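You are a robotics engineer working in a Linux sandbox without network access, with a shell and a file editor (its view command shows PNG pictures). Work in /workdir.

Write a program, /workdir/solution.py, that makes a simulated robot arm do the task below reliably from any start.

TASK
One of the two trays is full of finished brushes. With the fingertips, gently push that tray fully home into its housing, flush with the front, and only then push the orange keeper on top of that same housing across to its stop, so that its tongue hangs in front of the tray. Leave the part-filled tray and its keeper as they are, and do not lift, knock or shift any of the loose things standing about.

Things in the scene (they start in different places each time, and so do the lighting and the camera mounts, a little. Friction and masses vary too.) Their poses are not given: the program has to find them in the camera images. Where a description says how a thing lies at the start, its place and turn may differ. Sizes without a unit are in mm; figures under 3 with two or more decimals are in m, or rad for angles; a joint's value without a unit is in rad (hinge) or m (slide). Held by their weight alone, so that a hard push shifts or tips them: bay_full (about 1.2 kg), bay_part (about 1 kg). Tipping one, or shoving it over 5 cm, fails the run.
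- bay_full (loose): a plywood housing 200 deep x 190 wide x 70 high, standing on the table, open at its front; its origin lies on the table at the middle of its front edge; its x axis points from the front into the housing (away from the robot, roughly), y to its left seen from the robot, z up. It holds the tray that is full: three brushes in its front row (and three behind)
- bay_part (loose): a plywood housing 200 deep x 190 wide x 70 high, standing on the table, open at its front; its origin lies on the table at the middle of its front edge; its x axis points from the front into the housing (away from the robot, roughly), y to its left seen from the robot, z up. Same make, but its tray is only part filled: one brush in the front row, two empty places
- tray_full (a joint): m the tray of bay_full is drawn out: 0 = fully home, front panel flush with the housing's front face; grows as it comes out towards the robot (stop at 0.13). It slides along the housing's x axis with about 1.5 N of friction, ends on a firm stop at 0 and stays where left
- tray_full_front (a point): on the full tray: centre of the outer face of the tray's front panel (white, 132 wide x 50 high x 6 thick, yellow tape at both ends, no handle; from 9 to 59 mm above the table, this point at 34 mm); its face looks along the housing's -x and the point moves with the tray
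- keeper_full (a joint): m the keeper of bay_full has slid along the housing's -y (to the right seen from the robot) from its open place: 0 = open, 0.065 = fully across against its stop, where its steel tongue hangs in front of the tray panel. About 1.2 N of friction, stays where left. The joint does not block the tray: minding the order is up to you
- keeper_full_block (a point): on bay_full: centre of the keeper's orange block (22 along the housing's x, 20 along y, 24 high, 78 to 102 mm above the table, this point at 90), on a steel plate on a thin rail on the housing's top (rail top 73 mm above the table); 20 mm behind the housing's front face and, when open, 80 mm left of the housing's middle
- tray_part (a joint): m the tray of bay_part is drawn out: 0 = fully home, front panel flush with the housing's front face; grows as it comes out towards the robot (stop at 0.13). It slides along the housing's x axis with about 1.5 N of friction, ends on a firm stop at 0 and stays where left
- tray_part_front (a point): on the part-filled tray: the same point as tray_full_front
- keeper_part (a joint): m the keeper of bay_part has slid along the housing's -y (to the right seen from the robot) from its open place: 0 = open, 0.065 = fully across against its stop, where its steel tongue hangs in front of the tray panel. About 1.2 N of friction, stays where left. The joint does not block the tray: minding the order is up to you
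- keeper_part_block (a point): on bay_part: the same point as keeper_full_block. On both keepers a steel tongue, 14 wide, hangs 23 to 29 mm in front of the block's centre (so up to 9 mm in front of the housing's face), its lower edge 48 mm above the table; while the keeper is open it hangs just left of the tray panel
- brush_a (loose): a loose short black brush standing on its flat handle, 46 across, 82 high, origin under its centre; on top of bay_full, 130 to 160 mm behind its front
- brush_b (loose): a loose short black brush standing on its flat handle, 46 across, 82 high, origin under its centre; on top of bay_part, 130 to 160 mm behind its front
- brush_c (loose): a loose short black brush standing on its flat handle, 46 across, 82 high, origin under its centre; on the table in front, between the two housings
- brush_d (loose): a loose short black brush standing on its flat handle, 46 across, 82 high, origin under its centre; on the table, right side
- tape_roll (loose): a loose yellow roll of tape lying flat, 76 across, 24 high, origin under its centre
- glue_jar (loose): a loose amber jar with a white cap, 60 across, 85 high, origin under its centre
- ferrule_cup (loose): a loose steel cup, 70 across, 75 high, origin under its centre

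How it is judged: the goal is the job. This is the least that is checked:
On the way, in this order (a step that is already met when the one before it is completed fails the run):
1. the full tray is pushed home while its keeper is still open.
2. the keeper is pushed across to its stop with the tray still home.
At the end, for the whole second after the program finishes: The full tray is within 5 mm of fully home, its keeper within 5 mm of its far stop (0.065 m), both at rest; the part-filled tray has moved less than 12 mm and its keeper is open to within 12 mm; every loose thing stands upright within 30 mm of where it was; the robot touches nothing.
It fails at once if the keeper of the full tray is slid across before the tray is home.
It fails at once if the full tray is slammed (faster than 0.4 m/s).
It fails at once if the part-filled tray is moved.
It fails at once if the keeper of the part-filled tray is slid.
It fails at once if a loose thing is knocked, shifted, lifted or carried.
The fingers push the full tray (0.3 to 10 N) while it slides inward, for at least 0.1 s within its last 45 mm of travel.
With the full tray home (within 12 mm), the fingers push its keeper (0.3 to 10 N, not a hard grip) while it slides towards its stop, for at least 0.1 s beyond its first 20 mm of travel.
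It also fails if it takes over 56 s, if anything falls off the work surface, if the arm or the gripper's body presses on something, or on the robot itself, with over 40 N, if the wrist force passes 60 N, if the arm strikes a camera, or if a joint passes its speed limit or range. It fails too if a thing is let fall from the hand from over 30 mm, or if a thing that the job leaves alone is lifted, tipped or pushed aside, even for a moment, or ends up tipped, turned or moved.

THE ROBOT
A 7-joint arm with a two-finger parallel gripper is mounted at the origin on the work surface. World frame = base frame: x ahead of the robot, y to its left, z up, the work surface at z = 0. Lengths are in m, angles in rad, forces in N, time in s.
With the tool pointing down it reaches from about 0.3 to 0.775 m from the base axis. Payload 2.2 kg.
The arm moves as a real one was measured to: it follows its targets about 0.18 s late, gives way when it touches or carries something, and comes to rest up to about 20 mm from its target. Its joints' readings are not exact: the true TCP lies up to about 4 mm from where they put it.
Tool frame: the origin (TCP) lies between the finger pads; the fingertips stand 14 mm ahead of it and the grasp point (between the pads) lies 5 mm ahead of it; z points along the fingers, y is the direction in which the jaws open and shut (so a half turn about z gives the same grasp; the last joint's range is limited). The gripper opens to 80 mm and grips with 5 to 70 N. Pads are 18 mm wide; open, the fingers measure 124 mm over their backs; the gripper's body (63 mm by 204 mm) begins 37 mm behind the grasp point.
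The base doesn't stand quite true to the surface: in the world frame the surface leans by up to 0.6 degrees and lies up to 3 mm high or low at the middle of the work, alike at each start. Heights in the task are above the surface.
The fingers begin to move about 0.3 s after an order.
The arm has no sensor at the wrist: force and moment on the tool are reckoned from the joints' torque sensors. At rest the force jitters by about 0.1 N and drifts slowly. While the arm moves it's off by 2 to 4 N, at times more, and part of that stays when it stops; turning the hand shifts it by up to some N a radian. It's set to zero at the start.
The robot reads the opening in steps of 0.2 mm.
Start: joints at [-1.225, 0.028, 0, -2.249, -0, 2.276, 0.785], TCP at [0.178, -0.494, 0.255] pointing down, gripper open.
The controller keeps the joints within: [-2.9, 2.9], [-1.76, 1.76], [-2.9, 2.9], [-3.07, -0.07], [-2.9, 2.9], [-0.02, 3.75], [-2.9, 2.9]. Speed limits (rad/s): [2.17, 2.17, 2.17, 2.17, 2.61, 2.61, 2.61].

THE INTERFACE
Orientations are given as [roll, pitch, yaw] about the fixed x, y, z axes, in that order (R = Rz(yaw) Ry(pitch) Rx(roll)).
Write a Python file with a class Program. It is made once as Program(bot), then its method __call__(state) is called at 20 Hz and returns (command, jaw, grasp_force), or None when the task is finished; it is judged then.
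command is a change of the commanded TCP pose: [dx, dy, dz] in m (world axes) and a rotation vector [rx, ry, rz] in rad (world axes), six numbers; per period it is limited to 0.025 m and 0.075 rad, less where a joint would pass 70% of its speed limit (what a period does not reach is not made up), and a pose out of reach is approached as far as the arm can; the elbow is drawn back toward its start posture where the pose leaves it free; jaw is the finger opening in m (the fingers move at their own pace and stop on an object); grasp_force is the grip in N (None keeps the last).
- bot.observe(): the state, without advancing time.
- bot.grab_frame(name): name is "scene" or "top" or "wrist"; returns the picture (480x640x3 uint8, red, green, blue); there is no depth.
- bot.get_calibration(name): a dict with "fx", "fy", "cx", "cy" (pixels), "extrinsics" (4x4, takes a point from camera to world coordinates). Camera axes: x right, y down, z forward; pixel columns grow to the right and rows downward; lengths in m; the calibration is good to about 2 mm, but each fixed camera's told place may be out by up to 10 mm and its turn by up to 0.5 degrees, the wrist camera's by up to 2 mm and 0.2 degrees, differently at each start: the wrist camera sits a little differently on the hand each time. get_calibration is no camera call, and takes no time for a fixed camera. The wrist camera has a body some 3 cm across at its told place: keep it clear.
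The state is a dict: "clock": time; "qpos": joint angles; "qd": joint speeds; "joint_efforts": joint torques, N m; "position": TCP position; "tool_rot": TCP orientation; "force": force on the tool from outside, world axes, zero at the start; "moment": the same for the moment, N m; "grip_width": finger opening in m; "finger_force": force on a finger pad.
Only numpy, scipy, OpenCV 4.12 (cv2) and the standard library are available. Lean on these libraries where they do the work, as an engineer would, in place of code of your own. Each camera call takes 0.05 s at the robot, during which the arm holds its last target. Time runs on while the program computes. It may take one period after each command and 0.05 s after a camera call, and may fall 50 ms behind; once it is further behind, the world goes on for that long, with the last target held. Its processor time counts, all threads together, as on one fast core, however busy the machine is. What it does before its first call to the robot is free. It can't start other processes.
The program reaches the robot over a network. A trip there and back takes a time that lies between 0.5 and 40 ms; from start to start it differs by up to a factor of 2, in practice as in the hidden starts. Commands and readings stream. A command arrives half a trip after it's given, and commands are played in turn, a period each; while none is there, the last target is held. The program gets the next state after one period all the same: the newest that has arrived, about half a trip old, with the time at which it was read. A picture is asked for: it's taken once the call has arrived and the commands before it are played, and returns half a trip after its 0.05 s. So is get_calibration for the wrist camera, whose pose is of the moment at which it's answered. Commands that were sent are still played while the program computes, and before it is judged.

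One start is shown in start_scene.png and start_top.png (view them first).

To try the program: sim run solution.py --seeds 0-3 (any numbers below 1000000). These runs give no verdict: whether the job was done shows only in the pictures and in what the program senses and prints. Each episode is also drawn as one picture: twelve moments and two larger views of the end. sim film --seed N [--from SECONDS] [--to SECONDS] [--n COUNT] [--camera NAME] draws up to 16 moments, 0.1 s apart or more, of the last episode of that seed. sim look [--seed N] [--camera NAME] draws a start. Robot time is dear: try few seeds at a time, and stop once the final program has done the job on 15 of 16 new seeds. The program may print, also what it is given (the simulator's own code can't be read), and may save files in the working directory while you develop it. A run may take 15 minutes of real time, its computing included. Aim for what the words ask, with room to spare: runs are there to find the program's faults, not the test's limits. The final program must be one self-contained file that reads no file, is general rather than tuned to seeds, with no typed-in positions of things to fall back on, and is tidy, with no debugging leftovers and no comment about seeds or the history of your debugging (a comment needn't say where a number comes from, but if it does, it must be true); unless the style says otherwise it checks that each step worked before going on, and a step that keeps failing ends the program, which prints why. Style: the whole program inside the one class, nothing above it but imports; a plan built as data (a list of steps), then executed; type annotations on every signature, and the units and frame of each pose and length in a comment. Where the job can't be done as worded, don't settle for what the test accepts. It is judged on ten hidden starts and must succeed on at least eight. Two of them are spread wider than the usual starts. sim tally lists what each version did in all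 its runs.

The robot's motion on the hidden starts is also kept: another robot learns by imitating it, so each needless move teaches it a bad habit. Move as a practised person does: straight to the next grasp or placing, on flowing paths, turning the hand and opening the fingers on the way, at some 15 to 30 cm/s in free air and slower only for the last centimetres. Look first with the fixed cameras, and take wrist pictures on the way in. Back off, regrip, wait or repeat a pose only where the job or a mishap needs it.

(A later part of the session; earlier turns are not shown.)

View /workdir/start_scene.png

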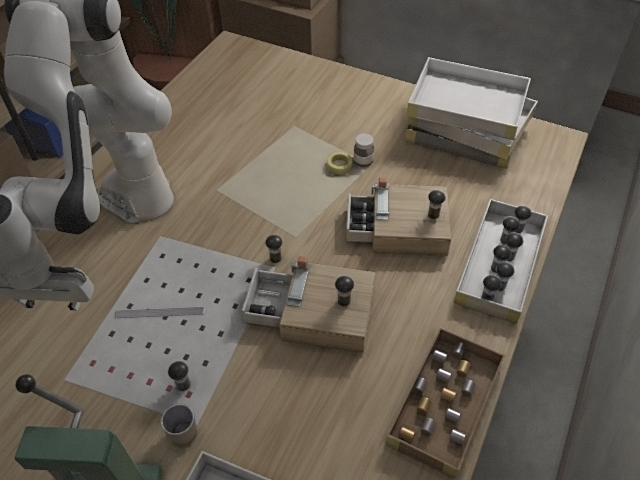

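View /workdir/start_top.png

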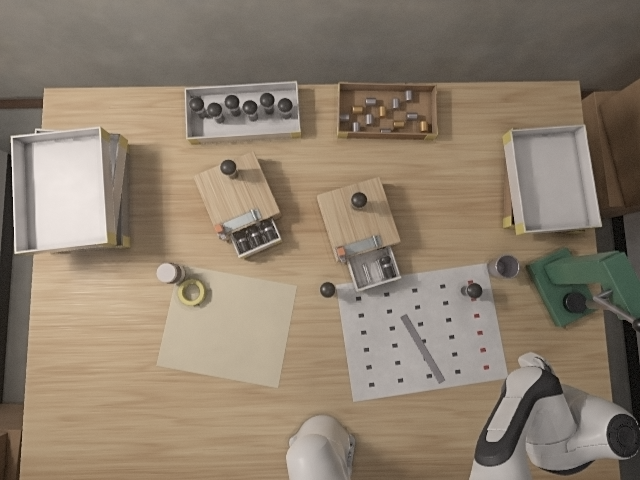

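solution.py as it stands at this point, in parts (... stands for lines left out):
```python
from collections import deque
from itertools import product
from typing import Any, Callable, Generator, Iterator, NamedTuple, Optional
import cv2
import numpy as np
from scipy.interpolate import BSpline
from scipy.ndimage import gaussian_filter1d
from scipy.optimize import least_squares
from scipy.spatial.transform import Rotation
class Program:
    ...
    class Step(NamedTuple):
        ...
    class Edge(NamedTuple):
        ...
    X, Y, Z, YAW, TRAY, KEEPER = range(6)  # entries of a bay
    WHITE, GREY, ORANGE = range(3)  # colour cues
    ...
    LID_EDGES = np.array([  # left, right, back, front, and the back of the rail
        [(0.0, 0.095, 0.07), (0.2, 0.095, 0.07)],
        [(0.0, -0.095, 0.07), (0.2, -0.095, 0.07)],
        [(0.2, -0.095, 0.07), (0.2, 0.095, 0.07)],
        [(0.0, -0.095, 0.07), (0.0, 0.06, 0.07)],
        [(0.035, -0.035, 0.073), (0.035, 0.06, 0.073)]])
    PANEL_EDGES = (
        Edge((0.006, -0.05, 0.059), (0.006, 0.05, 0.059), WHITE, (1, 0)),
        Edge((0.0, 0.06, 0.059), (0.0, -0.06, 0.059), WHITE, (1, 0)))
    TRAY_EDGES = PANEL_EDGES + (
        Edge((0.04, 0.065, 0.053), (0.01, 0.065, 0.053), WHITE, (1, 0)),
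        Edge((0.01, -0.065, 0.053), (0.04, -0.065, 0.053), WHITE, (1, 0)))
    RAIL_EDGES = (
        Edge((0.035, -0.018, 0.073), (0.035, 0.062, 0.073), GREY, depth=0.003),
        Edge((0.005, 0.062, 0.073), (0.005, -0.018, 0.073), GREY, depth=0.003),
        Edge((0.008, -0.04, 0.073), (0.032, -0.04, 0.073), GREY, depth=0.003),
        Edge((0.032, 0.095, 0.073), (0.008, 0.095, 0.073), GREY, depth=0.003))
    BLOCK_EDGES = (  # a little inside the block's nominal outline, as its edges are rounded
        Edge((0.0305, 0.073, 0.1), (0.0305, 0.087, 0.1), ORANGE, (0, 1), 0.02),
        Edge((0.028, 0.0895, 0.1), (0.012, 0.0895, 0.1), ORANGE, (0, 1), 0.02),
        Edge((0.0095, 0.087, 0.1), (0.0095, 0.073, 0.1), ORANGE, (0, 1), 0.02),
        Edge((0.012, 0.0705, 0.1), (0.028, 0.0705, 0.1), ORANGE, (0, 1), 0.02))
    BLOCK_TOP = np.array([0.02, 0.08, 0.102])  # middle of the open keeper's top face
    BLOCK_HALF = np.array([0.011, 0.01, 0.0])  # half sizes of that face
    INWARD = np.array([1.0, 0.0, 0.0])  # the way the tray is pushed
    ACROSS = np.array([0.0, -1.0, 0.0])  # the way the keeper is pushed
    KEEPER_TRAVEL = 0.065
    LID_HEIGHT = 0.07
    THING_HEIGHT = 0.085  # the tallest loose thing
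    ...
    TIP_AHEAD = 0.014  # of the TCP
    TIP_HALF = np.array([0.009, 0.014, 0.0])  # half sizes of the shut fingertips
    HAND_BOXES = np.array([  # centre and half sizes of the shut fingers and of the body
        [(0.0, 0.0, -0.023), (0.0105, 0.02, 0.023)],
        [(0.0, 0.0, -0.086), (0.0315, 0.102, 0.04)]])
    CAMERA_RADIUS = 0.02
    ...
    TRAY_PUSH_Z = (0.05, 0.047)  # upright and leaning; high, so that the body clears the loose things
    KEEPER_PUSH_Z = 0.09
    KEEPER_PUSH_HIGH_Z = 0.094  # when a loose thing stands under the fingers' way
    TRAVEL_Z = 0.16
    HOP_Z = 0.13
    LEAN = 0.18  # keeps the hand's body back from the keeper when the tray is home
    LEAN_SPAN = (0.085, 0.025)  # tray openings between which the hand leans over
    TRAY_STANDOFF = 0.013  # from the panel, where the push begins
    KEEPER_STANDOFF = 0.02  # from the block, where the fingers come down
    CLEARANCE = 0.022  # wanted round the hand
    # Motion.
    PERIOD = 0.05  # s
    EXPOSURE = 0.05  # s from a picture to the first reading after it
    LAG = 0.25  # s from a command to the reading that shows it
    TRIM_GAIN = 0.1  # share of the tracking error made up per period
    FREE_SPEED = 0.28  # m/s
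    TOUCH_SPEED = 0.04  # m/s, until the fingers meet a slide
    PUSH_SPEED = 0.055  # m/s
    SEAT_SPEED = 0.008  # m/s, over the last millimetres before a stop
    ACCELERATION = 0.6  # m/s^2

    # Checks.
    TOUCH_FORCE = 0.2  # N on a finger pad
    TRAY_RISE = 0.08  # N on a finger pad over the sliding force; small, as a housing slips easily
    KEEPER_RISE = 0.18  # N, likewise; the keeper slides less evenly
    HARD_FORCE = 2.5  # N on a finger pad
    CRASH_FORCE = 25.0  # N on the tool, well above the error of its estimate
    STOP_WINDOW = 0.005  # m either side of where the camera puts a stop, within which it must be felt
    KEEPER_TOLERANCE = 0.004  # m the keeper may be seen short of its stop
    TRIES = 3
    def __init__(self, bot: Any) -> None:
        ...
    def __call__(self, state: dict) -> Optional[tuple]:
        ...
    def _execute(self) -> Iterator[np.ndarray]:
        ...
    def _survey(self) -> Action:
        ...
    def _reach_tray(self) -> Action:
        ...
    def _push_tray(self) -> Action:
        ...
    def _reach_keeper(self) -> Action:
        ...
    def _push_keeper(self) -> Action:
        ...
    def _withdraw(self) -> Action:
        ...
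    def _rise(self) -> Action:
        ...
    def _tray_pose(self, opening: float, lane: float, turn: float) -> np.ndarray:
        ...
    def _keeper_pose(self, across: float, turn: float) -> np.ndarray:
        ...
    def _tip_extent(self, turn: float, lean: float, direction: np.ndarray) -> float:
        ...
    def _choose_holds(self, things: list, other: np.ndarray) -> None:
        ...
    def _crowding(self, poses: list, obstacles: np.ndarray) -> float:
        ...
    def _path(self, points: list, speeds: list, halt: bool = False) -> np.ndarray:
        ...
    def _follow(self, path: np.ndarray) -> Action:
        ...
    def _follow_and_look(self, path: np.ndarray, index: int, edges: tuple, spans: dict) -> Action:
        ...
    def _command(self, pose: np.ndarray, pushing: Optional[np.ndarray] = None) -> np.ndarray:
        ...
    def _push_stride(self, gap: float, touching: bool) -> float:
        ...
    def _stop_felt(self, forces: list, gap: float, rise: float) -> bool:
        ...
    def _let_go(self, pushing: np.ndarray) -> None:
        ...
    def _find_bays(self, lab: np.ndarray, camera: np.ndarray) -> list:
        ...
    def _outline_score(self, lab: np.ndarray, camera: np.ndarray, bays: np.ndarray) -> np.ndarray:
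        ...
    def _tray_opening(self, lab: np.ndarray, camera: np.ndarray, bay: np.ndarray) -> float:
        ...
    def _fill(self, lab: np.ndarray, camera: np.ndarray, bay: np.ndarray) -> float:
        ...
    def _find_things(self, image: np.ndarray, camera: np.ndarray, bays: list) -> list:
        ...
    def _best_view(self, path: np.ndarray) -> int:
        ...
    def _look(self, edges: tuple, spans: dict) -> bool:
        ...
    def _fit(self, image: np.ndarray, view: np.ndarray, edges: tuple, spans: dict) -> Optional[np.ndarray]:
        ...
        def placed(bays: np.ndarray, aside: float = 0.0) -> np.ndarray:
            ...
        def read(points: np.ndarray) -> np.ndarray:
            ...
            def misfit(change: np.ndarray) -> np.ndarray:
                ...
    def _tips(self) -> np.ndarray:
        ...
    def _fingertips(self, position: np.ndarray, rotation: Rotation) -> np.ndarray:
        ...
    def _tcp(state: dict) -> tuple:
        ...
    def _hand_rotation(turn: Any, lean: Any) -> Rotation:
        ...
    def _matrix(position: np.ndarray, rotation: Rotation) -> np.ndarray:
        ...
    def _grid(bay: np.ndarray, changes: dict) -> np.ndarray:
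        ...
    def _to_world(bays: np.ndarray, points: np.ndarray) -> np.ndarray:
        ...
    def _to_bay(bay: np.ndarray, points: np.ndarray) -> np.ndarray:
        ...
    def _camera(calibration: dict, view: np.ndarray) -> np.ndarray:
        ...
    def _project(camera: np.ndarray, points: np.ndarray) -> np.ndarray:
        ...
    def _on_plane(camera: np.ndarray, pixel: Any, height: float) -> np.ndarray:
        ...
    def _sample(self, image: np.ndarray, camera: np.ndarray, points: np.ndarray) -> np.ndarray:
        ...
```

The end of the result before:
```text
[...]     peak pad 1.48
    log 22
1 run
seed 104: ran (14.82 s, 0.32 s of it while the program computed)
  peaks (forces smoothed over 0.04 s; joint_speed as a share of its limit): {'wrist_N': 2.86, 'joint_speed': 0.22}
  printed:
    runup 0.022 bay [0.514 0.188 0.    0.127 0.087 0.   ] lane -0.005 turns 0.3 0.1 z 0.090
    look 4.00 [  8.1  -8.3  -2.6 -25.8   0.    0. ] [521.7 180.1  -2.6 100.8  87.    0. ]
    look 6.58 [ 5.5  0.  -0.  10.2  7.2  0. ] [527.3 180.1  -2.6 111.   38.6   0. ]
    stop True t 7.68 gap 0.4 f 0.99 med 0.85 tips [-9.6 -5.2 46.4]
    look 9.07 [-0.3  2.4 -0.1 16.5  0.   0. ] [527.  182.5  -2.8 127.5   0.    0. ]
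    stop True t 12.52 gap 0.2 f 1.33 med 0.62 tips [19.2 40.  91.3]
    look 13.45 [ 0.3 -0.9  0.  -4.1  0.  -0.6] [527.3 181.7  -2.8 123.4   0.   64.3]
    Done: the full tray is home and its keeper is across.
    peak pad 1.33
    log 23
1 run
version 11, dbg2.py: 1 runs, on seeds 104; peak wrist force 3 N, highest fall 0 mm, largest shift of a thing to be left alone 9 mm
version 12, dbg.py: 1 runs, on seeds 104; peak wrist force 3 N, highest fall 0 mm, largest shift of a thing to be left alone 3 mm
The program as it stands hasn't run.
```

```bash
cd /workdir; sed -i 's/PUSH_SPEED = 0.055/PUSH_SPEED = 0.05/' solution.py; sed -n 1,440p solution.py; python3 -m pyflakes solution.py 2>&1 | head
```

```text
from collections import deque
from itertools import product
from typing import Any, Callable, Generator, Iterator, NamedTuple, Optional

import cv2
import numpy as np
from scipy.interpolate import BSpline
from scipy.ndimage import gaussian_filter1d
from scipy.optimize import least_squares
from scipy.spatial.transform import Rotation


class Program:
    """Push the full tray home with the shut fingertips, then slide its keeper across.

    Lengths are in m, angles in rad, forces in N and times in s.
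    World frame: the robot's base frame.
    Bay frame: origin on the table under the middle of a housing's front edge,
        x into the housing, y to its left, z up.
    A bay is [x, y, z, yaw, tray, keeper]: its bay frame in the world frame, how far its
        tray is drawn out and how far its keeper is across.
    A hand pose is [x, y, z, turn, lean] in the full bay's frame: the point between the
        fingertips, the hand's turn about z (0: jaws along y) and its lean about the jaw
        axis (0: pointing down, positive: fingertips leading). Offsets added to a hand pose
        are in the same units and frame.
    A camera is a 3x4 projection from the world frame to pixels.
    """

    # An action yields one command per period and returns why it failed, or None.
    Action = Generator[np.ndarray, None, Optional[str]]

    class Step(NamedTuple):
        name: str
        action: Callable[[], "Program.Action"]
        resume: str  # the step to go back to after a failure

    class Edge(NamedTuple):
        start: tuple  # m, bay frame, tray home and keeper open; the part lies left of start -> end
        end: tuple  # m, likewise
        cue: int  # the colour cue that is higher on the part than beside it
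        slide: tuple = (0, 0)  # whether it moves with the (tray, keeper)
        depth: float = 0.0  # m, height of a side face of the same colour below the edge

    X, Y, Z, YAW, TRAY, KEEPER = range(6)  # entries of a bay
    WHITE, GREY, ORANGE = range(3)  # colour cues

    # Housing: m, bay frame.
    LID_EDGES = np.array([  # left, right, back, front, and the back of the rail
        [(0.0, 0.095, 0.07), (0.2, 0.095, 0.07)],
        [(0.0, -0.095, 0.07), (0.2, -0.095, 0.07)],
        [(0.2, -0.095, 0.07), (0.2, 0.095, 0.07)],
        [(0.0, -0.095, 0.07), (0.0, 0.06, 0.07)],
        [(0.035, -0.035, 0.073), (0.035, 0.06, 0.073)]])
    PANEL_EDGES = (
        Edge((0.006, -0.05, 0.059), (0.006, 0.05, 0.059), WHITE, (1, 0)),
        Edge((0.0, 0.06, 0.059), (0.0, -0.06, 0.059), WHITE, (1, 0)))
    TRAY_EDGES = PANEL_EDGES + (
        Edge((0.04, 0.065, 0.053), (0.01, 0.065, 0.053), WHITE, (1, 0)),
        Edge((0.01, -0.065, 0.053), (0.04, -0.065, 0.053), WHITE, (1, 0)))
    RAIL_EDGES = (
        Edge((0.035, -0.018, 0.073), (0.035, 0.062, 0.073), GREY, depth=0.003),
        Edge((0.005, 0.062, 0.073), (0.005, -0.018, 0.073), GREY, depth=0.003),
        Edge((0.008, -0.04, 0.073), (0.032, -0.04, 0.073), GREY, depth=0.003),
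        Edge((0.032, 0.095, 0.073), (0.008, 0.095, 0.073), GREY, depth=0.003))
    BLOCK_EDGES = (  # a little inside the block's nominal outline, as its edges are rounded
        Edge((0.0305, 0.073, 0.1), (0.0305, 0.087, 0.1), ORANGE, (0, 1), 0.02),
        Edge((0.028, 0.0895, 0.1), (0.012, 0.0895, 0.1), ORANGE, (0, 1), 0.02),
        Edge((0.0095, 0.087, 0.1), (0.0095, 0.073, 0.1), ORANGE, (0, 1), 0.02),
        Edge((0.012, 0.0705, 0.1), (0.028, 0.0705, 0.1), ORANGE, (0, 1), 0.02))
    BLOCK_TOP = np.array([0.02, 0.08, 0.102])  # middle of the open keeper's top face
    BLOCK_HALF = np.array([0.011, 0.01, 0.0])  # half sizes of that face
    INWARD = np.array([1.0, 0.0, 0.0])  # the way the tray is pushed
    ACROSS = np.array([0.0, -1.0, 0.0])  # the way the keeper is pushed
    KEEPER_TRAVEL = 0.065
    LID_HEIGHT = 0.07
    THING_HEIGHT = 0.085  # the tallest loose thing

    # Hand: m, tool axes, measured from the point between the fingertips.
    TIP_AHEAD = 0.014  # of the TCP
    TIP_HALF = np.array([0.009, 0.014, 0.0])  # half sizes of the shut fingertips
    HAND_BOXES = np.array([  # centre and half sizes of the shut fingers and of the body
        [(0.0, 0.0, -0.023), (0.0105, 0.02, 0.023)],
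        [(0.0, 0.0, -0.086), (0.0315, 0.102, 0.04)]])
    CAMERA_RADIUS = 0.02

    # Paths: m and rad, bay frame.
    TRAY_PUSH_Z = (0.05, 0.047)  # upright and leaning; high, so that the body clears the loose things
    KEEPER_PUSH_Z = 0.09
    KEEPER_PUSH_HIGH_Z = 0.094  # when a loose thing stands under the fingers' way
    TRAVEL_Z = 0.16
    HOP_Z = 0.13
    LEAN = 0.18  # keeps the hand's body back from the keeper when the tray is home
    LEAN_SPAN = (0.085, 0.025)  # tray openings between which the hand leans over
    TRAY_STANDOFF = 0.013  # from the panel, where the push begins
    KEEPER_STANDOFF = 0.02  # from the block, where the fingers come down
    CLEARANCE = 0.022  # wanted round the hand

    # Motion.
    PERIOD = 0.05  # s
    EXPOSURE = 0.05  # s from a picture to the first reading after it
    LAG = 0.25  # s from a command to the reading that shows it
    TRIM_GAIN = 0.1  # share of the tracking error made up per period
    FREE_SPEED = 0.28  # m/s
    TOUCH_SPEED = 0.04  # m/s, until the fingers meet a slide
    PUSH_SPEED = 0.05  # m/s
    SEAT_SPEED = 0.008  # m/s, over the last millimetres before a stop
    ACCELERATION = 0.6  # m/s^2

    # Checks.
    TOUCH_FORCE = 0.2  # N on a finger pad
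    TRAY_RISE = 0.08  # N on a finger pad over the sliding force; small, as a housing slips easily
    KEEPER_RISE = 0.18  # N, likewise; the keeper slides less evenly
    HARD_FORCE = 2.5  # N on a finger pad
    CRASH_FORCE = 25.0  # N on the tool, well above the error of its estimate
    STOP_WINDOW = 0.005  # m either side of where the camera puts a stop, within which it must be felt
    KEEPER_TOLERANCE = 0.004  # m the keeper may be seen short of its stop
    TRIES = 3

    def __init__(self, bot: Any) -> None:
        self.bot = bot
        self.plan = [
            self.Step("find the full tray", self._survey, "find the full tray"),
            self.Step("reach the tray", self._reach_tray, "reach the tray"),
            self.Step("push the tray home", self._push_tray, "push the tray home"),
            self.Step("reach the keeper", self._reach_keeper, "reach the keeper"),
            self.Step("push the keeper across", self._push_keeper, "reach the keeper"),
            self.Step("withdraw with the keeper across", self._withdraw, "reach the keeper"),
        ]
        self.wrist = bot.get_calibration("wrist")
        self.state = bot.observe()
        # The TCP pose commanded so far, world frame.
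        self.sent_position, self.sent_rotation = self._tcp(self.state)
        # The wrist camera's pose in the tool frame, 4x4.
        self.hand_eye = np.linalg.inv(self._matrix(*self._tcp(self.state))) @ self.wrist["extrinsics"]
        self.bay = np.zeros(6)  # best estimate of the full bay
        self.frame = np.zeros(6)  # the bay that the hand steers by; glides to the estimate
        self.pose = np.zeros(5)  # hand pose aimed at
        self.speed = 0.0  # m/s of that aim
        self.trim = np.zeros(3)  # m, world axes: added to the aim to cancel the arm's friction
        self.aims = deque(maxlen=20)  # (time, x, y, z) of the fingertips' aim, world frame
        self.tips_seen = np.zeros(3)  # m, bay frame: the fingertips at the last wrist picture
        self.home_x: Optional[float] = None  # m, bay frame: the fingertips with the tray home
        # Chosen by the survey, bay frame.
        self.lane = 0.0  # m, y at which to push the panel
        self.run_up = 0.0  # m, length of the curve from the descent into that push
        self.keeper_z = 0.0  # m, height at which to push the keeper
        self.tray_turn = self.keeper_turn = 0.0  # rad, the hand's turn for each push
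        self.commands = self._execute()

    def __call__(self, state: dict) -> Optional[tuple]:
        self.state = state
        command = next(self.commands, None)
        return None if command is None else (command, 0.0, 20.0)

    def _execute(self) -> Iterator[np.ndarray]:
        """Run the plan; a step that keeps failing ends it."""
        names = [step.name for step in self.plan]
        failures = dict.fromkeys(names, 0)
        index = 0
        while index < len(self.plan):
            step = self.plan[index]
            fault = yield from step.action()
            if fault is None:
                index += 1
                continue
            failures[step.name] += 1
            if failures[step.name] == self.TRIES:
                print(f"Stopped: could not {step.name}: {fault}.")
                return
            print(f"Could not {step.name}: {fault}. Trying again.")
            index = names.index(step.resume)
        print("Done: the full tray is home and its keeper is across.")

    # ------------------------------------------------------------------ steps

    def _survey(self) -> Action:
        """Find both housings and the loose things from above, and choose how to hold the hand."""
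        yield np.zeros(6)  # hold still for the picture
        image = self.bot.grab_frame("top")
        calibration = self.bot.get_calibration("top")
        camera = self._camera(calibration, calibration["extrinsics"])
        lab = cv2.cvtColor(image.astype(np.float32) / 255, cv2.COLOR_RGB2LAB)
        bays = self._find_bays(lab, camera)
        if len(bays) < 2:
            return f"{len(bays)} of 2 housings seen"
        fills = [self._fill(lab, camera, bay) for bay in bays]
        if abs(fills[0] - fills[1]) < 0.15:
            return "the two trays look equally full"
        other, self.bay = (bays[index] for index in np.argsort(fills))
        self.frame = self.bay.copy()
        self._choose_holds(self._find_things(image, camera, bays), other)
        self.state = self.bot.observe()
        _, pitch, yaw = self.state["tool_rot"]
        self.pose = np.r_[self._tips(), yaw - self.bay[self.YAW], -pitch]
        return None

    def _reach_tray(self) -> Action:
        """Swing round the base and down in front of the tray, with a wrist picture on the way."""
        entry = self._tray_pose(self.bay[self.TRAY] + self.TRAY_STANDOFF, self.lane, self.tray_turn)
        low = entry - [self.run_up, 0, 0, 0, 0]
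        high = np.r_[entry[0] - 0.008, entry[1], self.TRAVEL_Z, entry[3:]]
        # Bow the swing outward, so that the arm does not have to fold up near its base.
        ends = self._to_world(self.bay, np.array([self.pose[:3], high[:3]]))[:, :2]
        middle = ends.mean(axis=0)
        bow = middle * (np.linalg.norm(ends, axis=1).mean() / np.linalg.norm(middle)) ** 1.5
        via = 0.4 * self.pose + 0.6 * high
        via[2] = max(via[2], self.TRAVEL_Z)
        via[:2] = self._to_bay(self.bay, np.r_[bow, 0])[:2]
        path = self._path([via, high, low, entry], [self.FREE_SPEED, 0.2, 0.08, self.TOUCH_SPEED])
        return (yield from self._follow_and_look(
            path, self._best_view(path), self.TRAY_EDGES,
            {self.X: 0.035, self.Y: 0.035, self.Z: 0.01, self.YAW: 0.04}))

    def _push_tray(self) -> Action:
        """Push until the stop is felt, and check the stroke against the gap seen on the way."""
        home = self.home_x  # m, bay frame
        if home is None:
            home = self._tray_pose(0.0, self.lane, self.tray_turn)[0]
        forces = []
        while True:
            gap = home - self._tips()[0]
            felt = self._stop_felt(forces, gap, self.TRAY_RISE)
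            if felt or gap < -self.STOP_WINDOW:
                break
            if self.home_x is None and len(forces) > 2 and 0.016 < gap < 0.032:
                self.bay[self.TRAY] = gap
                if self._look(self.RAIL_EDGES + self.PANEL_EDGES,
                              {self.X: 0.014, self.TRAY: 0.014, self.YAW: 0.02, self.Z: 0.001}):
                    home = self.home_x = self.tips_seen[0] + self.bay[self.TRAY]
            aim = self._tray_pose(home - self.pose[0], self.lane, self.tray_turn)
            aim[0] = self.pose[0] + self._push_stride(gap, bool(forces))
            yield self._command(aim, self.INWARD)
        self._let_go(self.INWARD)
        if not felt:
            # Either the housing gave way with the tray home, or the stop lies further on.
            self.home_x = home - gap
            yield self._command(self.pose)
            if self._look(self.RAIL_EDGES, {self.X: 0.014, self.YAW: 0.02}):
                felt = self.home_x - self.tips_seen[0] > self.STOP_WINDOW / 2 and bool(forces)
        if felt and gap < self.STOP_WINDOW:
            self.bay[self.TRAY] = 0.0
            return None
        yield from self._follow(self._path([self.pose - [0.01, 0, 0, 0, 0]], [0.08], halt=True))
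        return f"it stuck {gap * 1000:.0f} mm short" if felt else "its stop was not reached"

    def _reach_keeper(self) -> Action:
        """Hop over the keeper and come down on its left, with a wrist picture on the way."""
        entry = self._keeper_pose(self.bay[self.KEEPER] - 0.007, self.keeper_turn)
        low = self._keeper_pose(self.bay[self.KEEPER] - self.KEEPER_STANDOFF, self.keeper_turn)
        high = np.r_[low[:2], self.HOP_Z, low[3:]]
        lift = np.r_[self.pose[:2], max(self.HOP_Z, self.pose[2]), self.pose[3:]]
        points, speeds = [lift, high, low, entry], [0.18, 0.14, 0.06, self.TOUCH_SPEED]
        if self.pose[2] < self.LID_HEIGHT:  # still at the panel: draw back before rising
            points[:1] = [self.pose + [-0.022, 0, 0.006, 0, 0], lift - [0.016, 0, 0, 0, 0]]
            speeds.insert(0, 0.12)
        path = self._path(points, speeds)
        return (yield from self._follow_and_look(
            path, int(np.argmax(path[:, 1] > entry[1] - 0.015)), self.RAIL_EDGES + self.BLOCK_EDGES,
            {self.X: 0.01, self.Y: 0.014, self.Z: 0.002, self.YAW: 0.02}))

    def _push_keeper(self) -> Action:
        """Push sideways until the stop is felt."""
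        end = self._keeper_pose(self.KEEPER_TRAVEL, self.keeper_turn)
        forces = []
        while True:
            gap = self._tips()[1] - end[1]
            if self._stop_felt(forces, gap, self.KEEPER_RISE) or gap < -self.STOP_WINDOW:
                break
            aim = np.r_[end[0], self.pose[1] - self._push_stride(gap, bool(forces)), end[2:]]
            yield self._command(aim, self.ACROSS)
        self._let_go(self.ACROSS)
        if forces:
            self.bay[self.KEEPER] = self.KEEPER_TRAVEL - max(gap, 0.0)
            return None
        yield from self._rise()
        return "the fingers did not meet it"

    def _withdraw(self) -> Action:
        """Lift the hand clear and see how far the keeper went."""
        fault = yield from self._rise()
        if fault:
            return fault
        if not self._look(self.RAIL_EDGES + self.BLOCK_EDGES,
                          {self.X: 0.008, self.Y: 0.008, self.Z: 0.005, self.YAW: 0.02,
                           self.KEEPER: 0.04}):
            return "the wrist camera does not see it"
        short = self.KEEPER_TRAVEL - self.bay[self.KEEPER]
        return f"it is {short * 1000:.0f} mm short" if short > self.KEEPER_TOLERANCE else None

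    def _rise(self) -> Action:
        """Ease off the keeper and go up and back, away from the brush on the housing."""
        off = self.pose + [0, 0.012, 0.006, 0, 0]
        clear = off + [-0.025, 0, 0.08, 0, 0]
        return (yield from self._follow(self._path([off, clear], [0.15, 0.18], halt=True)))

    # ------------------------------------------------------------------ hand poses

    def _tray_pose(self, opening: float, lane: float, turn: float) -> np.ndarray:
        """Hand pose that touches the panel at y = lane (m) with the tray out by opening (m)."""
        lean = np.interp(opening, self.LEAN_SPAN[::-1], [self.LEAN, 0.0])
        x = -opening - self._tip_extent(turn, lean, self.INWARD)
        return np.array([x, lane, np.interp(lean, [0.0, self.LEAN], self.TRAY_PUSH_Z), turn, lean])

    def _keeper_pose(self, across: float, turn: float) -> np.ndarray:
        """Hand pose that touches the block's left side with the keeper slid by across (m)."""
        side = self.BLOCK_TOP[1] + self.BLOCK_HALF[1] - across
        y = side + self._tip_extent(turn, self.LEAN, self.ACROSS)
        return np.array([self.BLOCK_TOP[0], y, self.keeper_z, turn, self.LEAN])

    def _tip_extent(self, turn: float, lean: float, direction: np.ndarray) -> float:
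        """How far (m) the shut fingertips reach from their middle along a bay-frame direction."""
        return float(np.abs(direction @ self._hand_rotation(turn, lean).as_matrix()) @ self.TIP_HALF)

    def _choose_holds(self, things: list, other: np.ndarray) -> None:
        """Choose how to place the hand so that it keeps clear, as square and central as it can be.

        things holds the top outline of each loose thing (m, world frame); other is the other bay.
        """
        block = self.BLOCK_TOP + np.array(list(product((-1, 0, 1), (-1, 0, 1), (0,)))) * self.BLOCK_HALF
        obstacles = self._to_bay(self.bay, np.array([*things, self._to_world(other, block)]))

        start = self.bay[self.TRAY] + self.TRAY_STANDOFF
        holds = list(product(np.linspace(-0.035, 0.035, 8), np.linspace(0.0, 0.5, 6), (0.022, 0.008)))
        costs = [self._crowding([self._tray_pose(out, lane, turn) for out in np.linspace(0, start + run_up, 6)],
                                np.vstack([obstacles, [block]]))
                 + (0.12 * lane) ** 2 + (0.015 * turn) ** 2 - (0.15 * run_up) ** 2
                 for lane, turn, run_up in holds]
        self.lane, self.tray_turn, self.run_up = holds[int(np.argmin(costs))]

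        beside = self._keeper_pose(-self.KEEPER_STANDOFF, self.tray_turn)[:2]
        crowded = np.linalg.norm(obstacles[..., :2] - beside, axis=-1).min() < 0.03
        self.keeper_z = self.KEEPER_PUSH_HIGH_Z if crowded else self.KEEPER_PUSH_Z
        turns = np.linspace(-0.3, 0.6, 10)
        strokes = np.linspace(-self.KEEPER_STANDOFF, self.KEEPER_TRAVEL, 4)
        costs = [self._crowding([self._keeper_pose(across, turn) for across in strokes], obstacles)
                 + (0.01 * (turn - self.tray_turn)) ** 2 + (0.012 * turn) ** 2 for turn in turns]
        self.keeper_turn = turns[int(np.argmin(costs))]

    def _crowding(self, poses: list, obstacles: np.ndarray) -> float:
        """Sum (m^2) of the clearance that the hand and its camera lack to each obstacle over the poses.

        obstacles is [obstacle, point, xyz] in m, bay frame.
        """
        poses = np.array(poses)
        rotations = self._hand_rotation(poses[:, 3], poses[:, 4]).as_matrix()
        local = (obstacles - poses[:, None, None, :3]) @ rotations[:, None]
        boxes = [np.linalg.norm(np.maximum(np.abs(local - centre) - half, 0), axis=-1)
                 for centre, half in self.HAND_BOXES]
        lens = self.hand_eye[:3, 3] - [0, 0, self.TIP_AHEAD]
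        camera = np.linalg.norm(local - lens, axis=-1) - self.CAMERA_RADIUS
        nearest = np.min([*boxes, camera], axis=(0, 1, 3))
        return float(np.sum(np.maximum(self.CLEARANCE - nearest, 0) ** 2))

    # ------------------------------------------------------------------ motion

    def _path(self, points: list, speeds: list, halt: bool = False) -> np.ndarray:
        """Hand poses, one per period, on a smooth curve from the present aim.

        The curve rounds off the given hand poses and ends on the last, at rest if halt is set.
        speeds (m/s) go with the poses.
        """
        controls = np.c_[np.vstack([self.pose, *points]), [speeds[0], *speeds]]
        degree = min(2, len(points))
        knots = np.r_[[0] * degree, np.linspace(0, 1, len(controls) - degree + 1), [1] * degree]
        curve = BSpline(knots, controls, degree)(np.linspace(0, 1, 300))
        along = np.r_[0, np.cumsum(np.linalg.norm(np.diff(curve[:, :3], axis=0), axis=1))]
        # Squared speed, cut down to what the acceleration allows forward and backward.
        squared = np.r_[self.speed, curve[1:-1, 5], 0.0 if halt else speeds[-1]] ** 2
        gain = 2 * self.ACCELERATION * along
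        squared = np.minimum.accumulate(squared - gain) + gain
        squared = np.minimum.accumulate((squared + gain)[::-1])[::-1] - gain
        speed = np.sqrt(np.maximum(squared, 1e-6))
        times = np.r_[0, np.cumsum(2 * np.diff(along) / (speed[1:] + speed[:-1]))]
        ticks = np.linspace(0, times[-1], int(np.ceil(times[-1] / self.PERIOD)) + 1)[1:]
        return np.column_stack([np.interp(ticks, times, column) for column in curve[:, :5].T])

    def _follow(self, path: np.ndarray) -> Action:
        """Play hand poses, one per period, and give up on a collision."""
        for pose in path:
            yield self._command(pose)
            force = np.linalg.norm(self.state["force"])
            if force > self.CRASH_FORCE:
                self.speed = 0.0
                return f"the hand met something with {force:.0f} N"
        return None

    def _follow_and_look(self, path: np.ndarray, index: int, edges: tuple, spans: dict) -> Action:
        """Play hand poses, and at the given one correct the bay from a wrist picture (see _look)."""
        for _ in range(self.TRIES):
            fault = yield from self._follow(path[:index])
            if fault:
                return fault
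            path, index = path[index:], 2
            if self._look(edges, spans):
                return (yield from self._follow(path))
        self.speed = 0.0
        return "the wrist camera does not see it"

    def _command(self, pose: np.ndarray, pushing: Optional[np.ndarray] = None) -> np.ndarray:
        """The command that aims at a hand pose; pushing is a bay-frame direction left untrimmed."""
        now = self.state["clock"]
        if self.aims:
            times, *aims = np.array(self.aims).T
            due, next_due = np.array([np.interp(now - self.LAG + np.array([0, self.PERIOD]), times, axis)
                                      for axis in aims]).T
            error = due - self._fingertips(*self._tcp(self.state))
            # Along a fast path an error is mostly lag, which needs no trimming.
            stride = next_due - due
            error -= stride * (error @ stride) / (stride @ stride + 0.004 ** 2)
            if pushing is not None:
                axis = Rotation.from_euler("z", self.frame[self.YAW]).apply(pushing)
                error -= axis * (error @ axis)
            self.trim = np.clip(self.trim + self.TRIM_GAIN * error, -0.04, 0.04)
        self.speed = np.linalg.norm(pose[:3] - self.pose[:3]) / self.PERIOD
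        self.pose = pose
        self.frame += 0.25 * (self.bay - self.frame)
        tips = self._to_world(self.frame, pose[:3])
        self.aims.append((now, *tips))
        rotation = self._hand_rotation(self.frame[self.YAW] + pose[3], pose[4])
        move = tips + self.trim - rotation.apply([0, 0, self.TIP_AHEAD]) - self.sent_position
        spin = (rotation * self.sent_rotation.inv()).as_rotvec()
        command = np.r_[move, spin] / max(1.0, np.linalg.norm(move) / 0.024, np.linalg.norm(spin) / 0.07)
        self.sent_position = self.sent_position + command[:3]
        self.sent_rotation = Rotation.from_rotvec(command[3:]) * self.sent_rotation
        return command

    def _push_stride(self, gap: float, touching: bool) -> float:
        """Advance (m) for this period of a push whose stop is expected gap (m) ahead of the hand."""
        under_way = np.linalg.norm(np.subtract(self.aims[-1], self.aims[-5])[1:])
        speed = np.clip(4.0 * (gap - under_way - 0.005), self.SEAT_SPEED,
                        self.PUSH_SPEED if touching else self.TOUCH_SPEED)
        return float(min(speed, self.speed + self.ACCELERATION * self.PERIOD)) * self.PERIOD

    def _stop_felt(self, forces: list, gap: float, rise: float) -> bool:
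        """Whether a push has met a stop, expected gap (m) ahead, by a rise (N) of the pad's force.

        forces collects the readings (N) while the slide moves.
        """
        force = self.state["finger_force"]
        if np.linalg.norm(self.state["force"]) > self.CRASH_FORCE:
```

```bash
cd /workdir; python3 - <<'E'
s=open('solution.py').read()
def r(a,b,n=1):
    global s
    assert s.count(a)==n,(a,s.count(a))
    s=s.replace(a,b)
r("""            # Either the housing gave way with the tray home, or the stop lies further on.
            self.home_x = home - gap
            yield self._command(self.pose)
            if self._look(self.RAIL_EDGES, {self.X: 0.014, self.YAW: 0.02}):
                felt = self.home_x - self.tips_seen[0] > self.STOP_WINDOW / 2 and bool(forces)
        if felt and gap < self.STOP_WINDOW:
""","""            # Either the housing gave way with the tray home, or the stop lies further on: look.
            yield self._command(self.pose)
            if self._look(self.RAIL_EDGES, {self.X: 0.014, self.YAW: 0.02}):
                gap = home - self.tips_seen[0]
            self.home_x = home - min(gap, 0.0)
        if (felt and gap < self.STOP_WINDOW) or (forces and abs(gap) < self.HOME_TOLERANCE):
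""")
r("""    KEEPER_TOLERANCE =""","""    HOME_TOLERANCE = 0.003  # m the fingers may be seen from their place with the tray home
    KEEPER_TOLERANCE =""")
r("""        under_way = np.linalg.norm(np.subtract(self.aims[-1], self.aims[-5])[1:])
""","""        recent = np.array(self.aims)[-round(self.LAG / self.PERIOD):, 1:]
        under_way = np.linalg.norm(recent[-1] - recent[0])  # m commanded, but not yet in the readings
""")
open('solution.py','w').write(s)
E
sim run solution.py --seeds 2000-2007; sim tally | tail -2
```

```text
seed 2000: ran (13.29 s, 0.17 s of it while the program computed)
  peaks (forces smoothed over 0.04 s; joint_speed as a share of its limit): {'wrist_N': 3.98, 'joint_speed': 0.22}
  printed:
    Done: the full tray is home and its keeper is across.
seed 2001: ran (14.63 s, 0.21 s of it while the program computed)
  peaks (forces smoothed over 0.04 s; joint_speed as a share of its limit): {'wrist_N': 3.6, 'joint_speed': 0.21}
  printed:
    Done: the full tray is home and its keeper is across.
seed 2002: ran (13.3 s, 0.19 s of it while the program computed)
  peaks (forces smoothed over 0.04 s; joint_speed as a share of its limit): {'wrist_N': 3.37, 'joint_speed': 0.21}
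  printed:
    Done: the full tray is home and its keeper is across.
seed 2003: ran (12.87 s, 0.22 s of it while the program computed)
  peaks (forces smoothed over 0.04 s; joint_speed as a share of its limit): {'wrist_N': 3.17, 'joint_speed': 0.23}
  printed:
    Done: the full tray is home and its keeper is across.
seed 2004: ran (12.72 s, 0.15 s of it while the program computed)
  peaks (forces smoothed over 0.04 s; joint_speed as a share of its limit): {'wrist_N': 3.11, 'joint_speed': 0.33}
  printed:
    Done: the full tray is home and its keeper is across.
seed 2005: ran (15.22 s, 0.18 s of it while the program computed)
  peaks (forces smoothed over 0.04 s; joint_speed as a share of its limit): {'wrist_N': 3.11, 'joint_speed': 0.27}
  printed:
    Done: the full tray is home and its keeper is across.
seed 2006: ran (15.24 s, 0.18 s of it while the program computed)
  peaks (forces smoothed over 0.04 s; joint_speed as a share of its limit): {'wrist_N': 3.08, 'joint_speed': 0.25}
  printed:
    Done: the full tray is home and its keeper is across.
seed 2007: ran (13.34 s, 0.16 s of it while the program computed)
  peaks (forces smoothed over 0.04 s; joint_speed as a share of its limit): {'wrist_N': 3.14, 'joint_speed': 0.26}
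  printed:
    Done: the full tray is home and its keeper is across.
seed 2000 drawn, picture: /workdir/pics/film_45_2000.png
seed 2001 drawn, picture: /workdir/pics/film_45_2001.png
seed 2002 drawn, picture: /workdir/pics/film_45_2002.png
seed 2003 drawn, picture: /workdir/pics/film_45_2003.png
seed 2004 drawn, picture: /workdir/pics/film_45_2004.png
seed 2005 drawn, picture: /workdir/pics/film_45_2005.png
seed 2006 drawn, picture: /workdir/pics/film_45_2006.png
seed 2007 drawn, picture: /workdir/pics/film_45_2007.png
8 run
version 12, dbg.py: 1 runs, on seeds 104; peak wrist force 3 N, highest fall 0 mm, largest shift of a thing to be left alone 3 mm
version 13, solution.py as it stands: 8 runs, on seeds 2000-2007; peak wrist force 4 N, highest fall 0 mm, largest shift of a thing to be left alone 0 mm
```

```bash
cd /workdir; sim run solution.py --seeds 2008-2015 | grep -v drawn; sim tally | tail -1; python3 - <<'E'
import cv2,glob,numpy as np
fs=[glob.glob(f'pics/film_*_{k}.png')[0] for k in range(2000,2016)]
for h in (0,1):
    t=[]
    for f in fs[h*8:h*8+8]:
        im=cv2.imread(f)[675:];t.append(np.hstack([cv2.resize(im[:,:600],(400,300),interpolation=cv2.INTER_AREA),cv2.resize(im[110:310,730:1110],(570,300),interpolation=cv2.INTER_CUBIC)]))
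    cv2.imwrite(f'd/e{h}.png',np.vstack([np.hstack(t[i:i+2]) for i in range(0,8,2)]))
E
```

View /workdir/d/e0.png

View /workdir/d/e1.png

```text
seed 2008: ran (13.6 s, 0.19 s of it while the program computed)
  peaks (forces smoothed over 0.04 s; joint_speed as a share of its limit): {'wrist_N': 3.34, 'joint_speed': 0.21}
  printed:
    Done: the full tray is home and its keeper is across.
seed 2009: ran (14.57 s, 0.2 s of it while the program computed)
  peaks (forces smoothed over 0.04 s; joint_speed as a share of its limit): {'wrist_N': 4.21, 'joint_speed': 0.25}
  printed:
    Done: the full tray is home and its keeper is across.
seed 2010: ran (15.37 s, 0.2 s of it while the program computed)
  peaks (forces smoothed over 0.04 s; joint_speed as a share of its limit): {'wrist_N': 2.48, 'joint_speed': 0.2}
  printed:
    Done: the full tray is home and its keeper is across.
seed 2011: ran (13.55 s, 0.18 s of it while the program computed)
  peaks (forces smoothed over 0.04 s; joint_speed as a share of its limit): {'wrist_N': 3.63, 'joint_speed': 0.21}
  printed:
    Done: the full tray is home and its keeper is across.
seed 2012: ran (15.48 s, 0.17 s of it while the program computed)
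  peaks (forces smoothed over 0.04 s; joint_speed as a share of its limit): {'wrist_N': 2.79, 'joint_speed': 0.27}
  printed:
    Done: the full tray is home and its keeper is across.
seed 2013: ran (13.62 s, 0.21 s of it while the program computed)
  peaks (forces smoothed over 0.04 s; joint_speed as a share of its limit): {'wrist_N': 3.02, 'joint_speed': 0.25}
  printed:
    Done: the full tray is home and its keeper is across.
seed 2014: ran (15.27 s, 0.21 s of it while the program computed)
  peaks (forces smoothed over 0.04 s; joint_speed as a share of its limit): {'wrist_N': 3.53, 'joint_speed': 0.23}
  printed:
    Done: the full tray is home and its keeper is across.
seed 2015: ran (13.46 s, 0.18 s of it while the program computed)
  peaks (forces smoothed over 0.04 s; joint_speed as a share of its limit): {'wrist_N': 3.47, 'joint_speed': 0.38}
  printed:
    Done: the full tray is home and its keeper is across.
8 run
version 13, solution.py as it stands: 16 runs, on seeds 2000-2015; peak wrist force 4 N, highest fall 0 mm, largest shift of a thing to be left alone 0 mm
```

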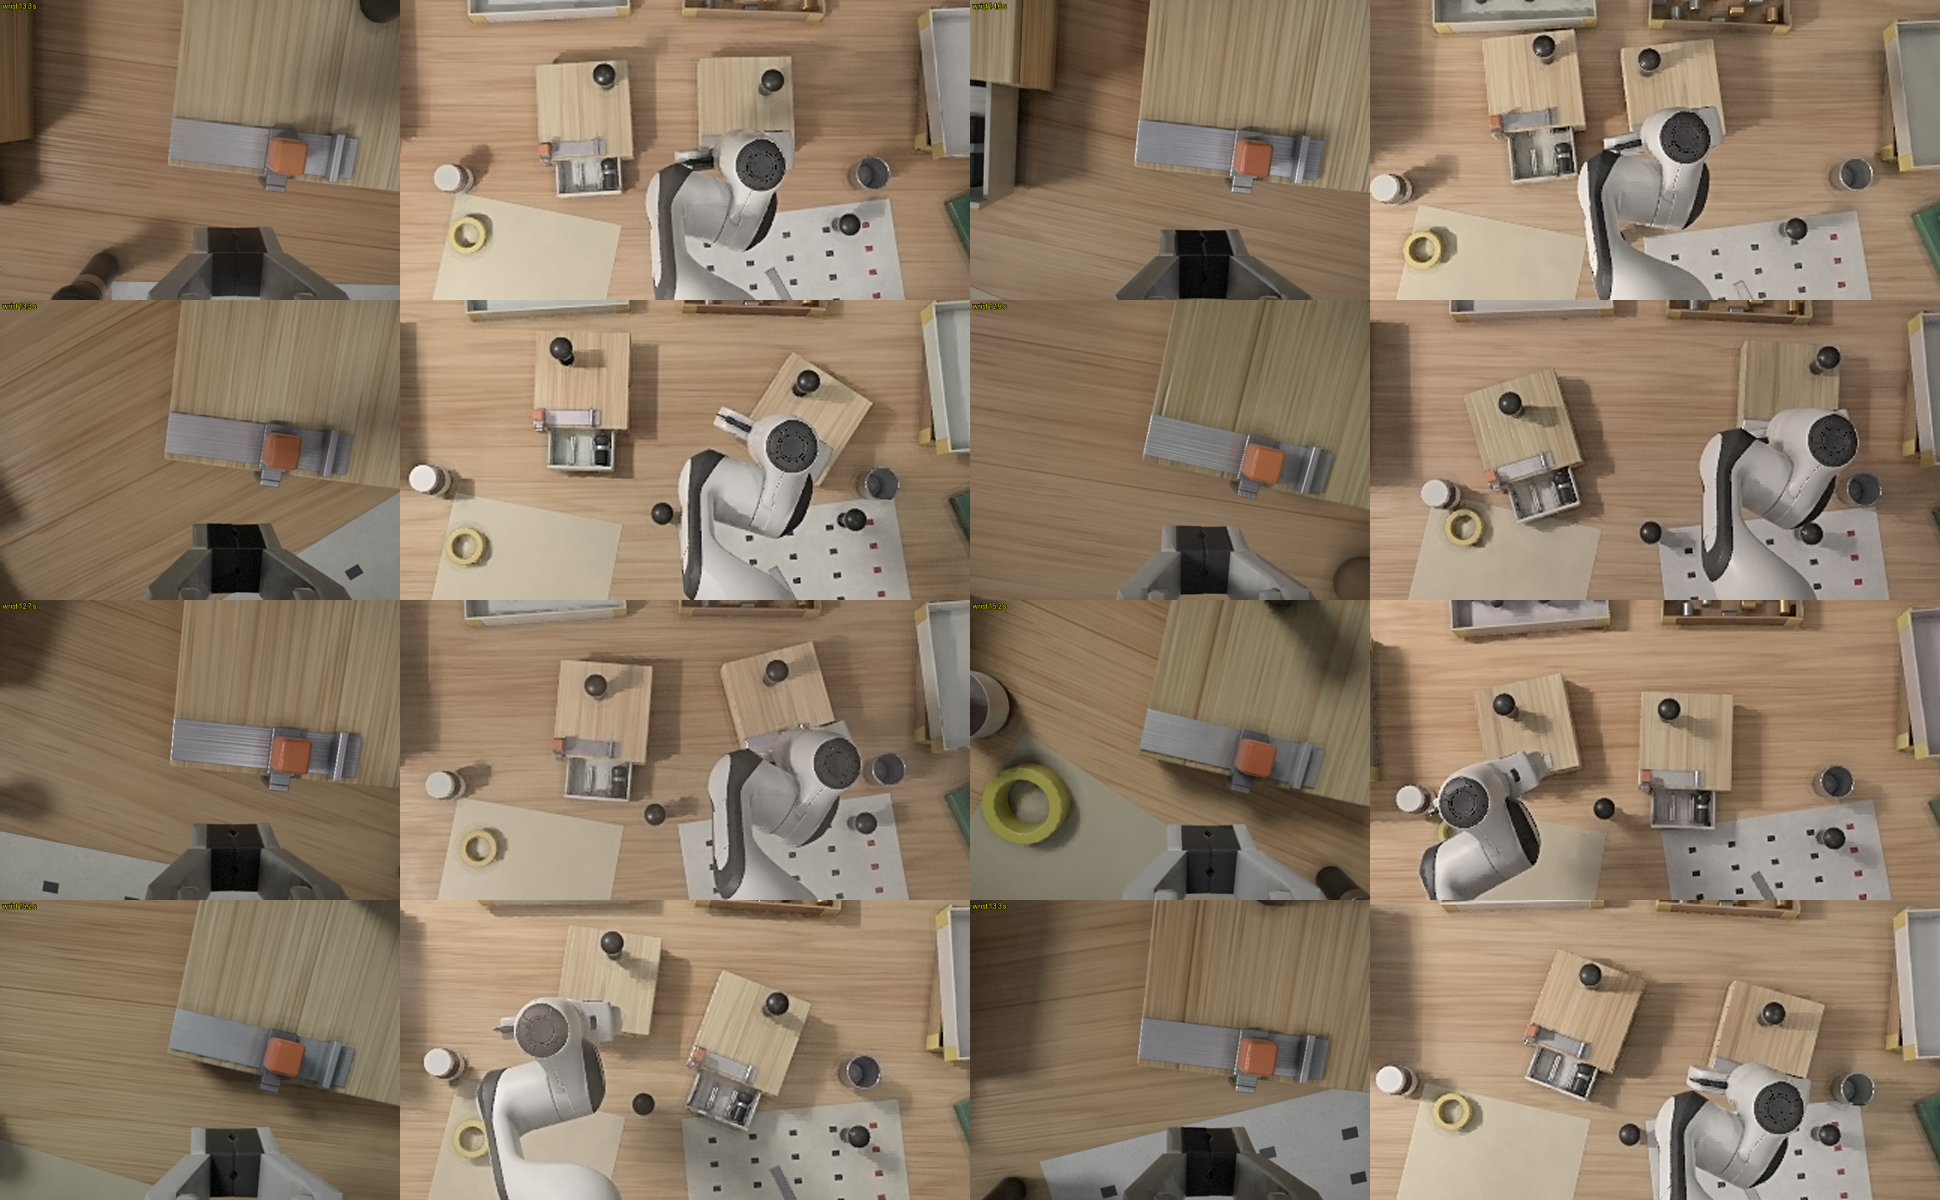

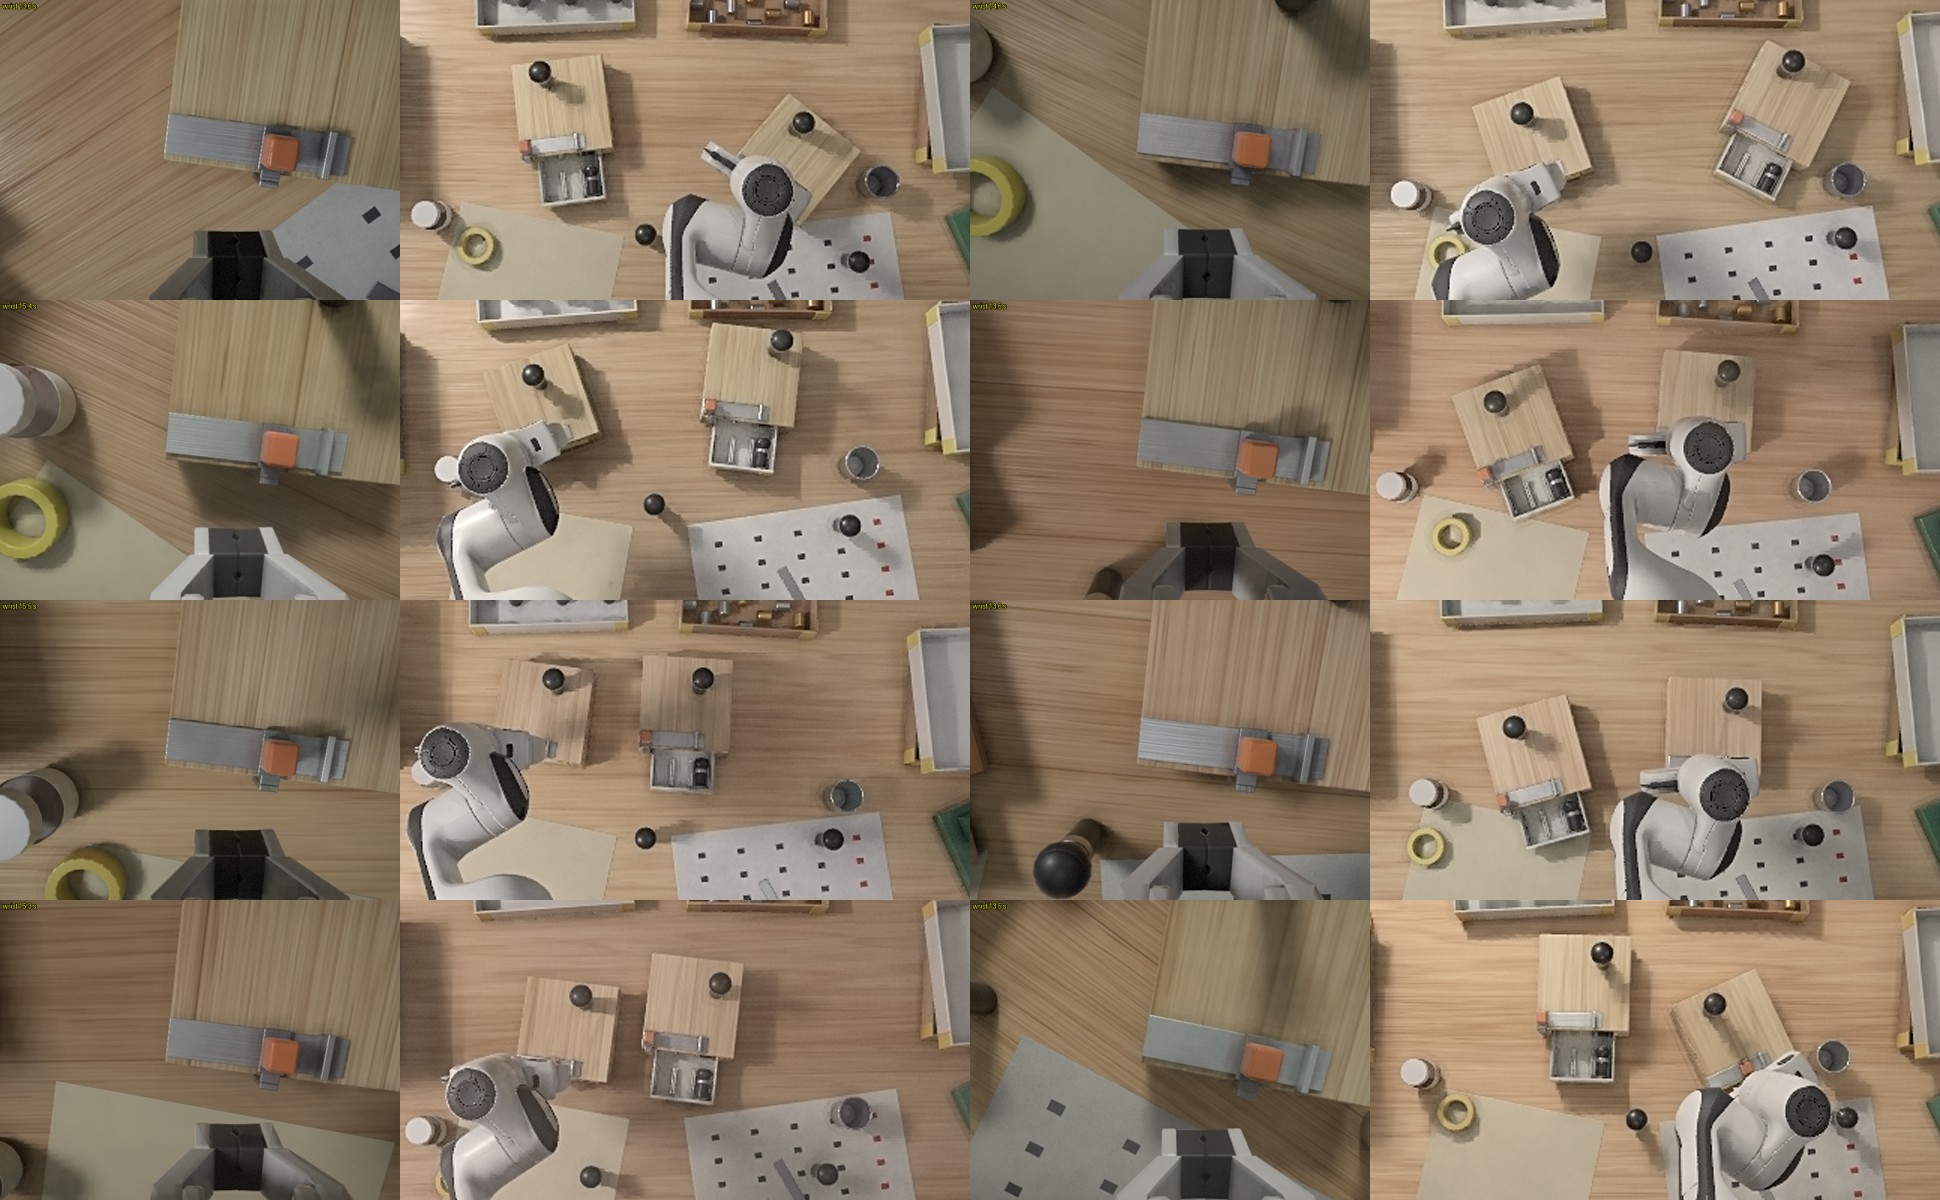

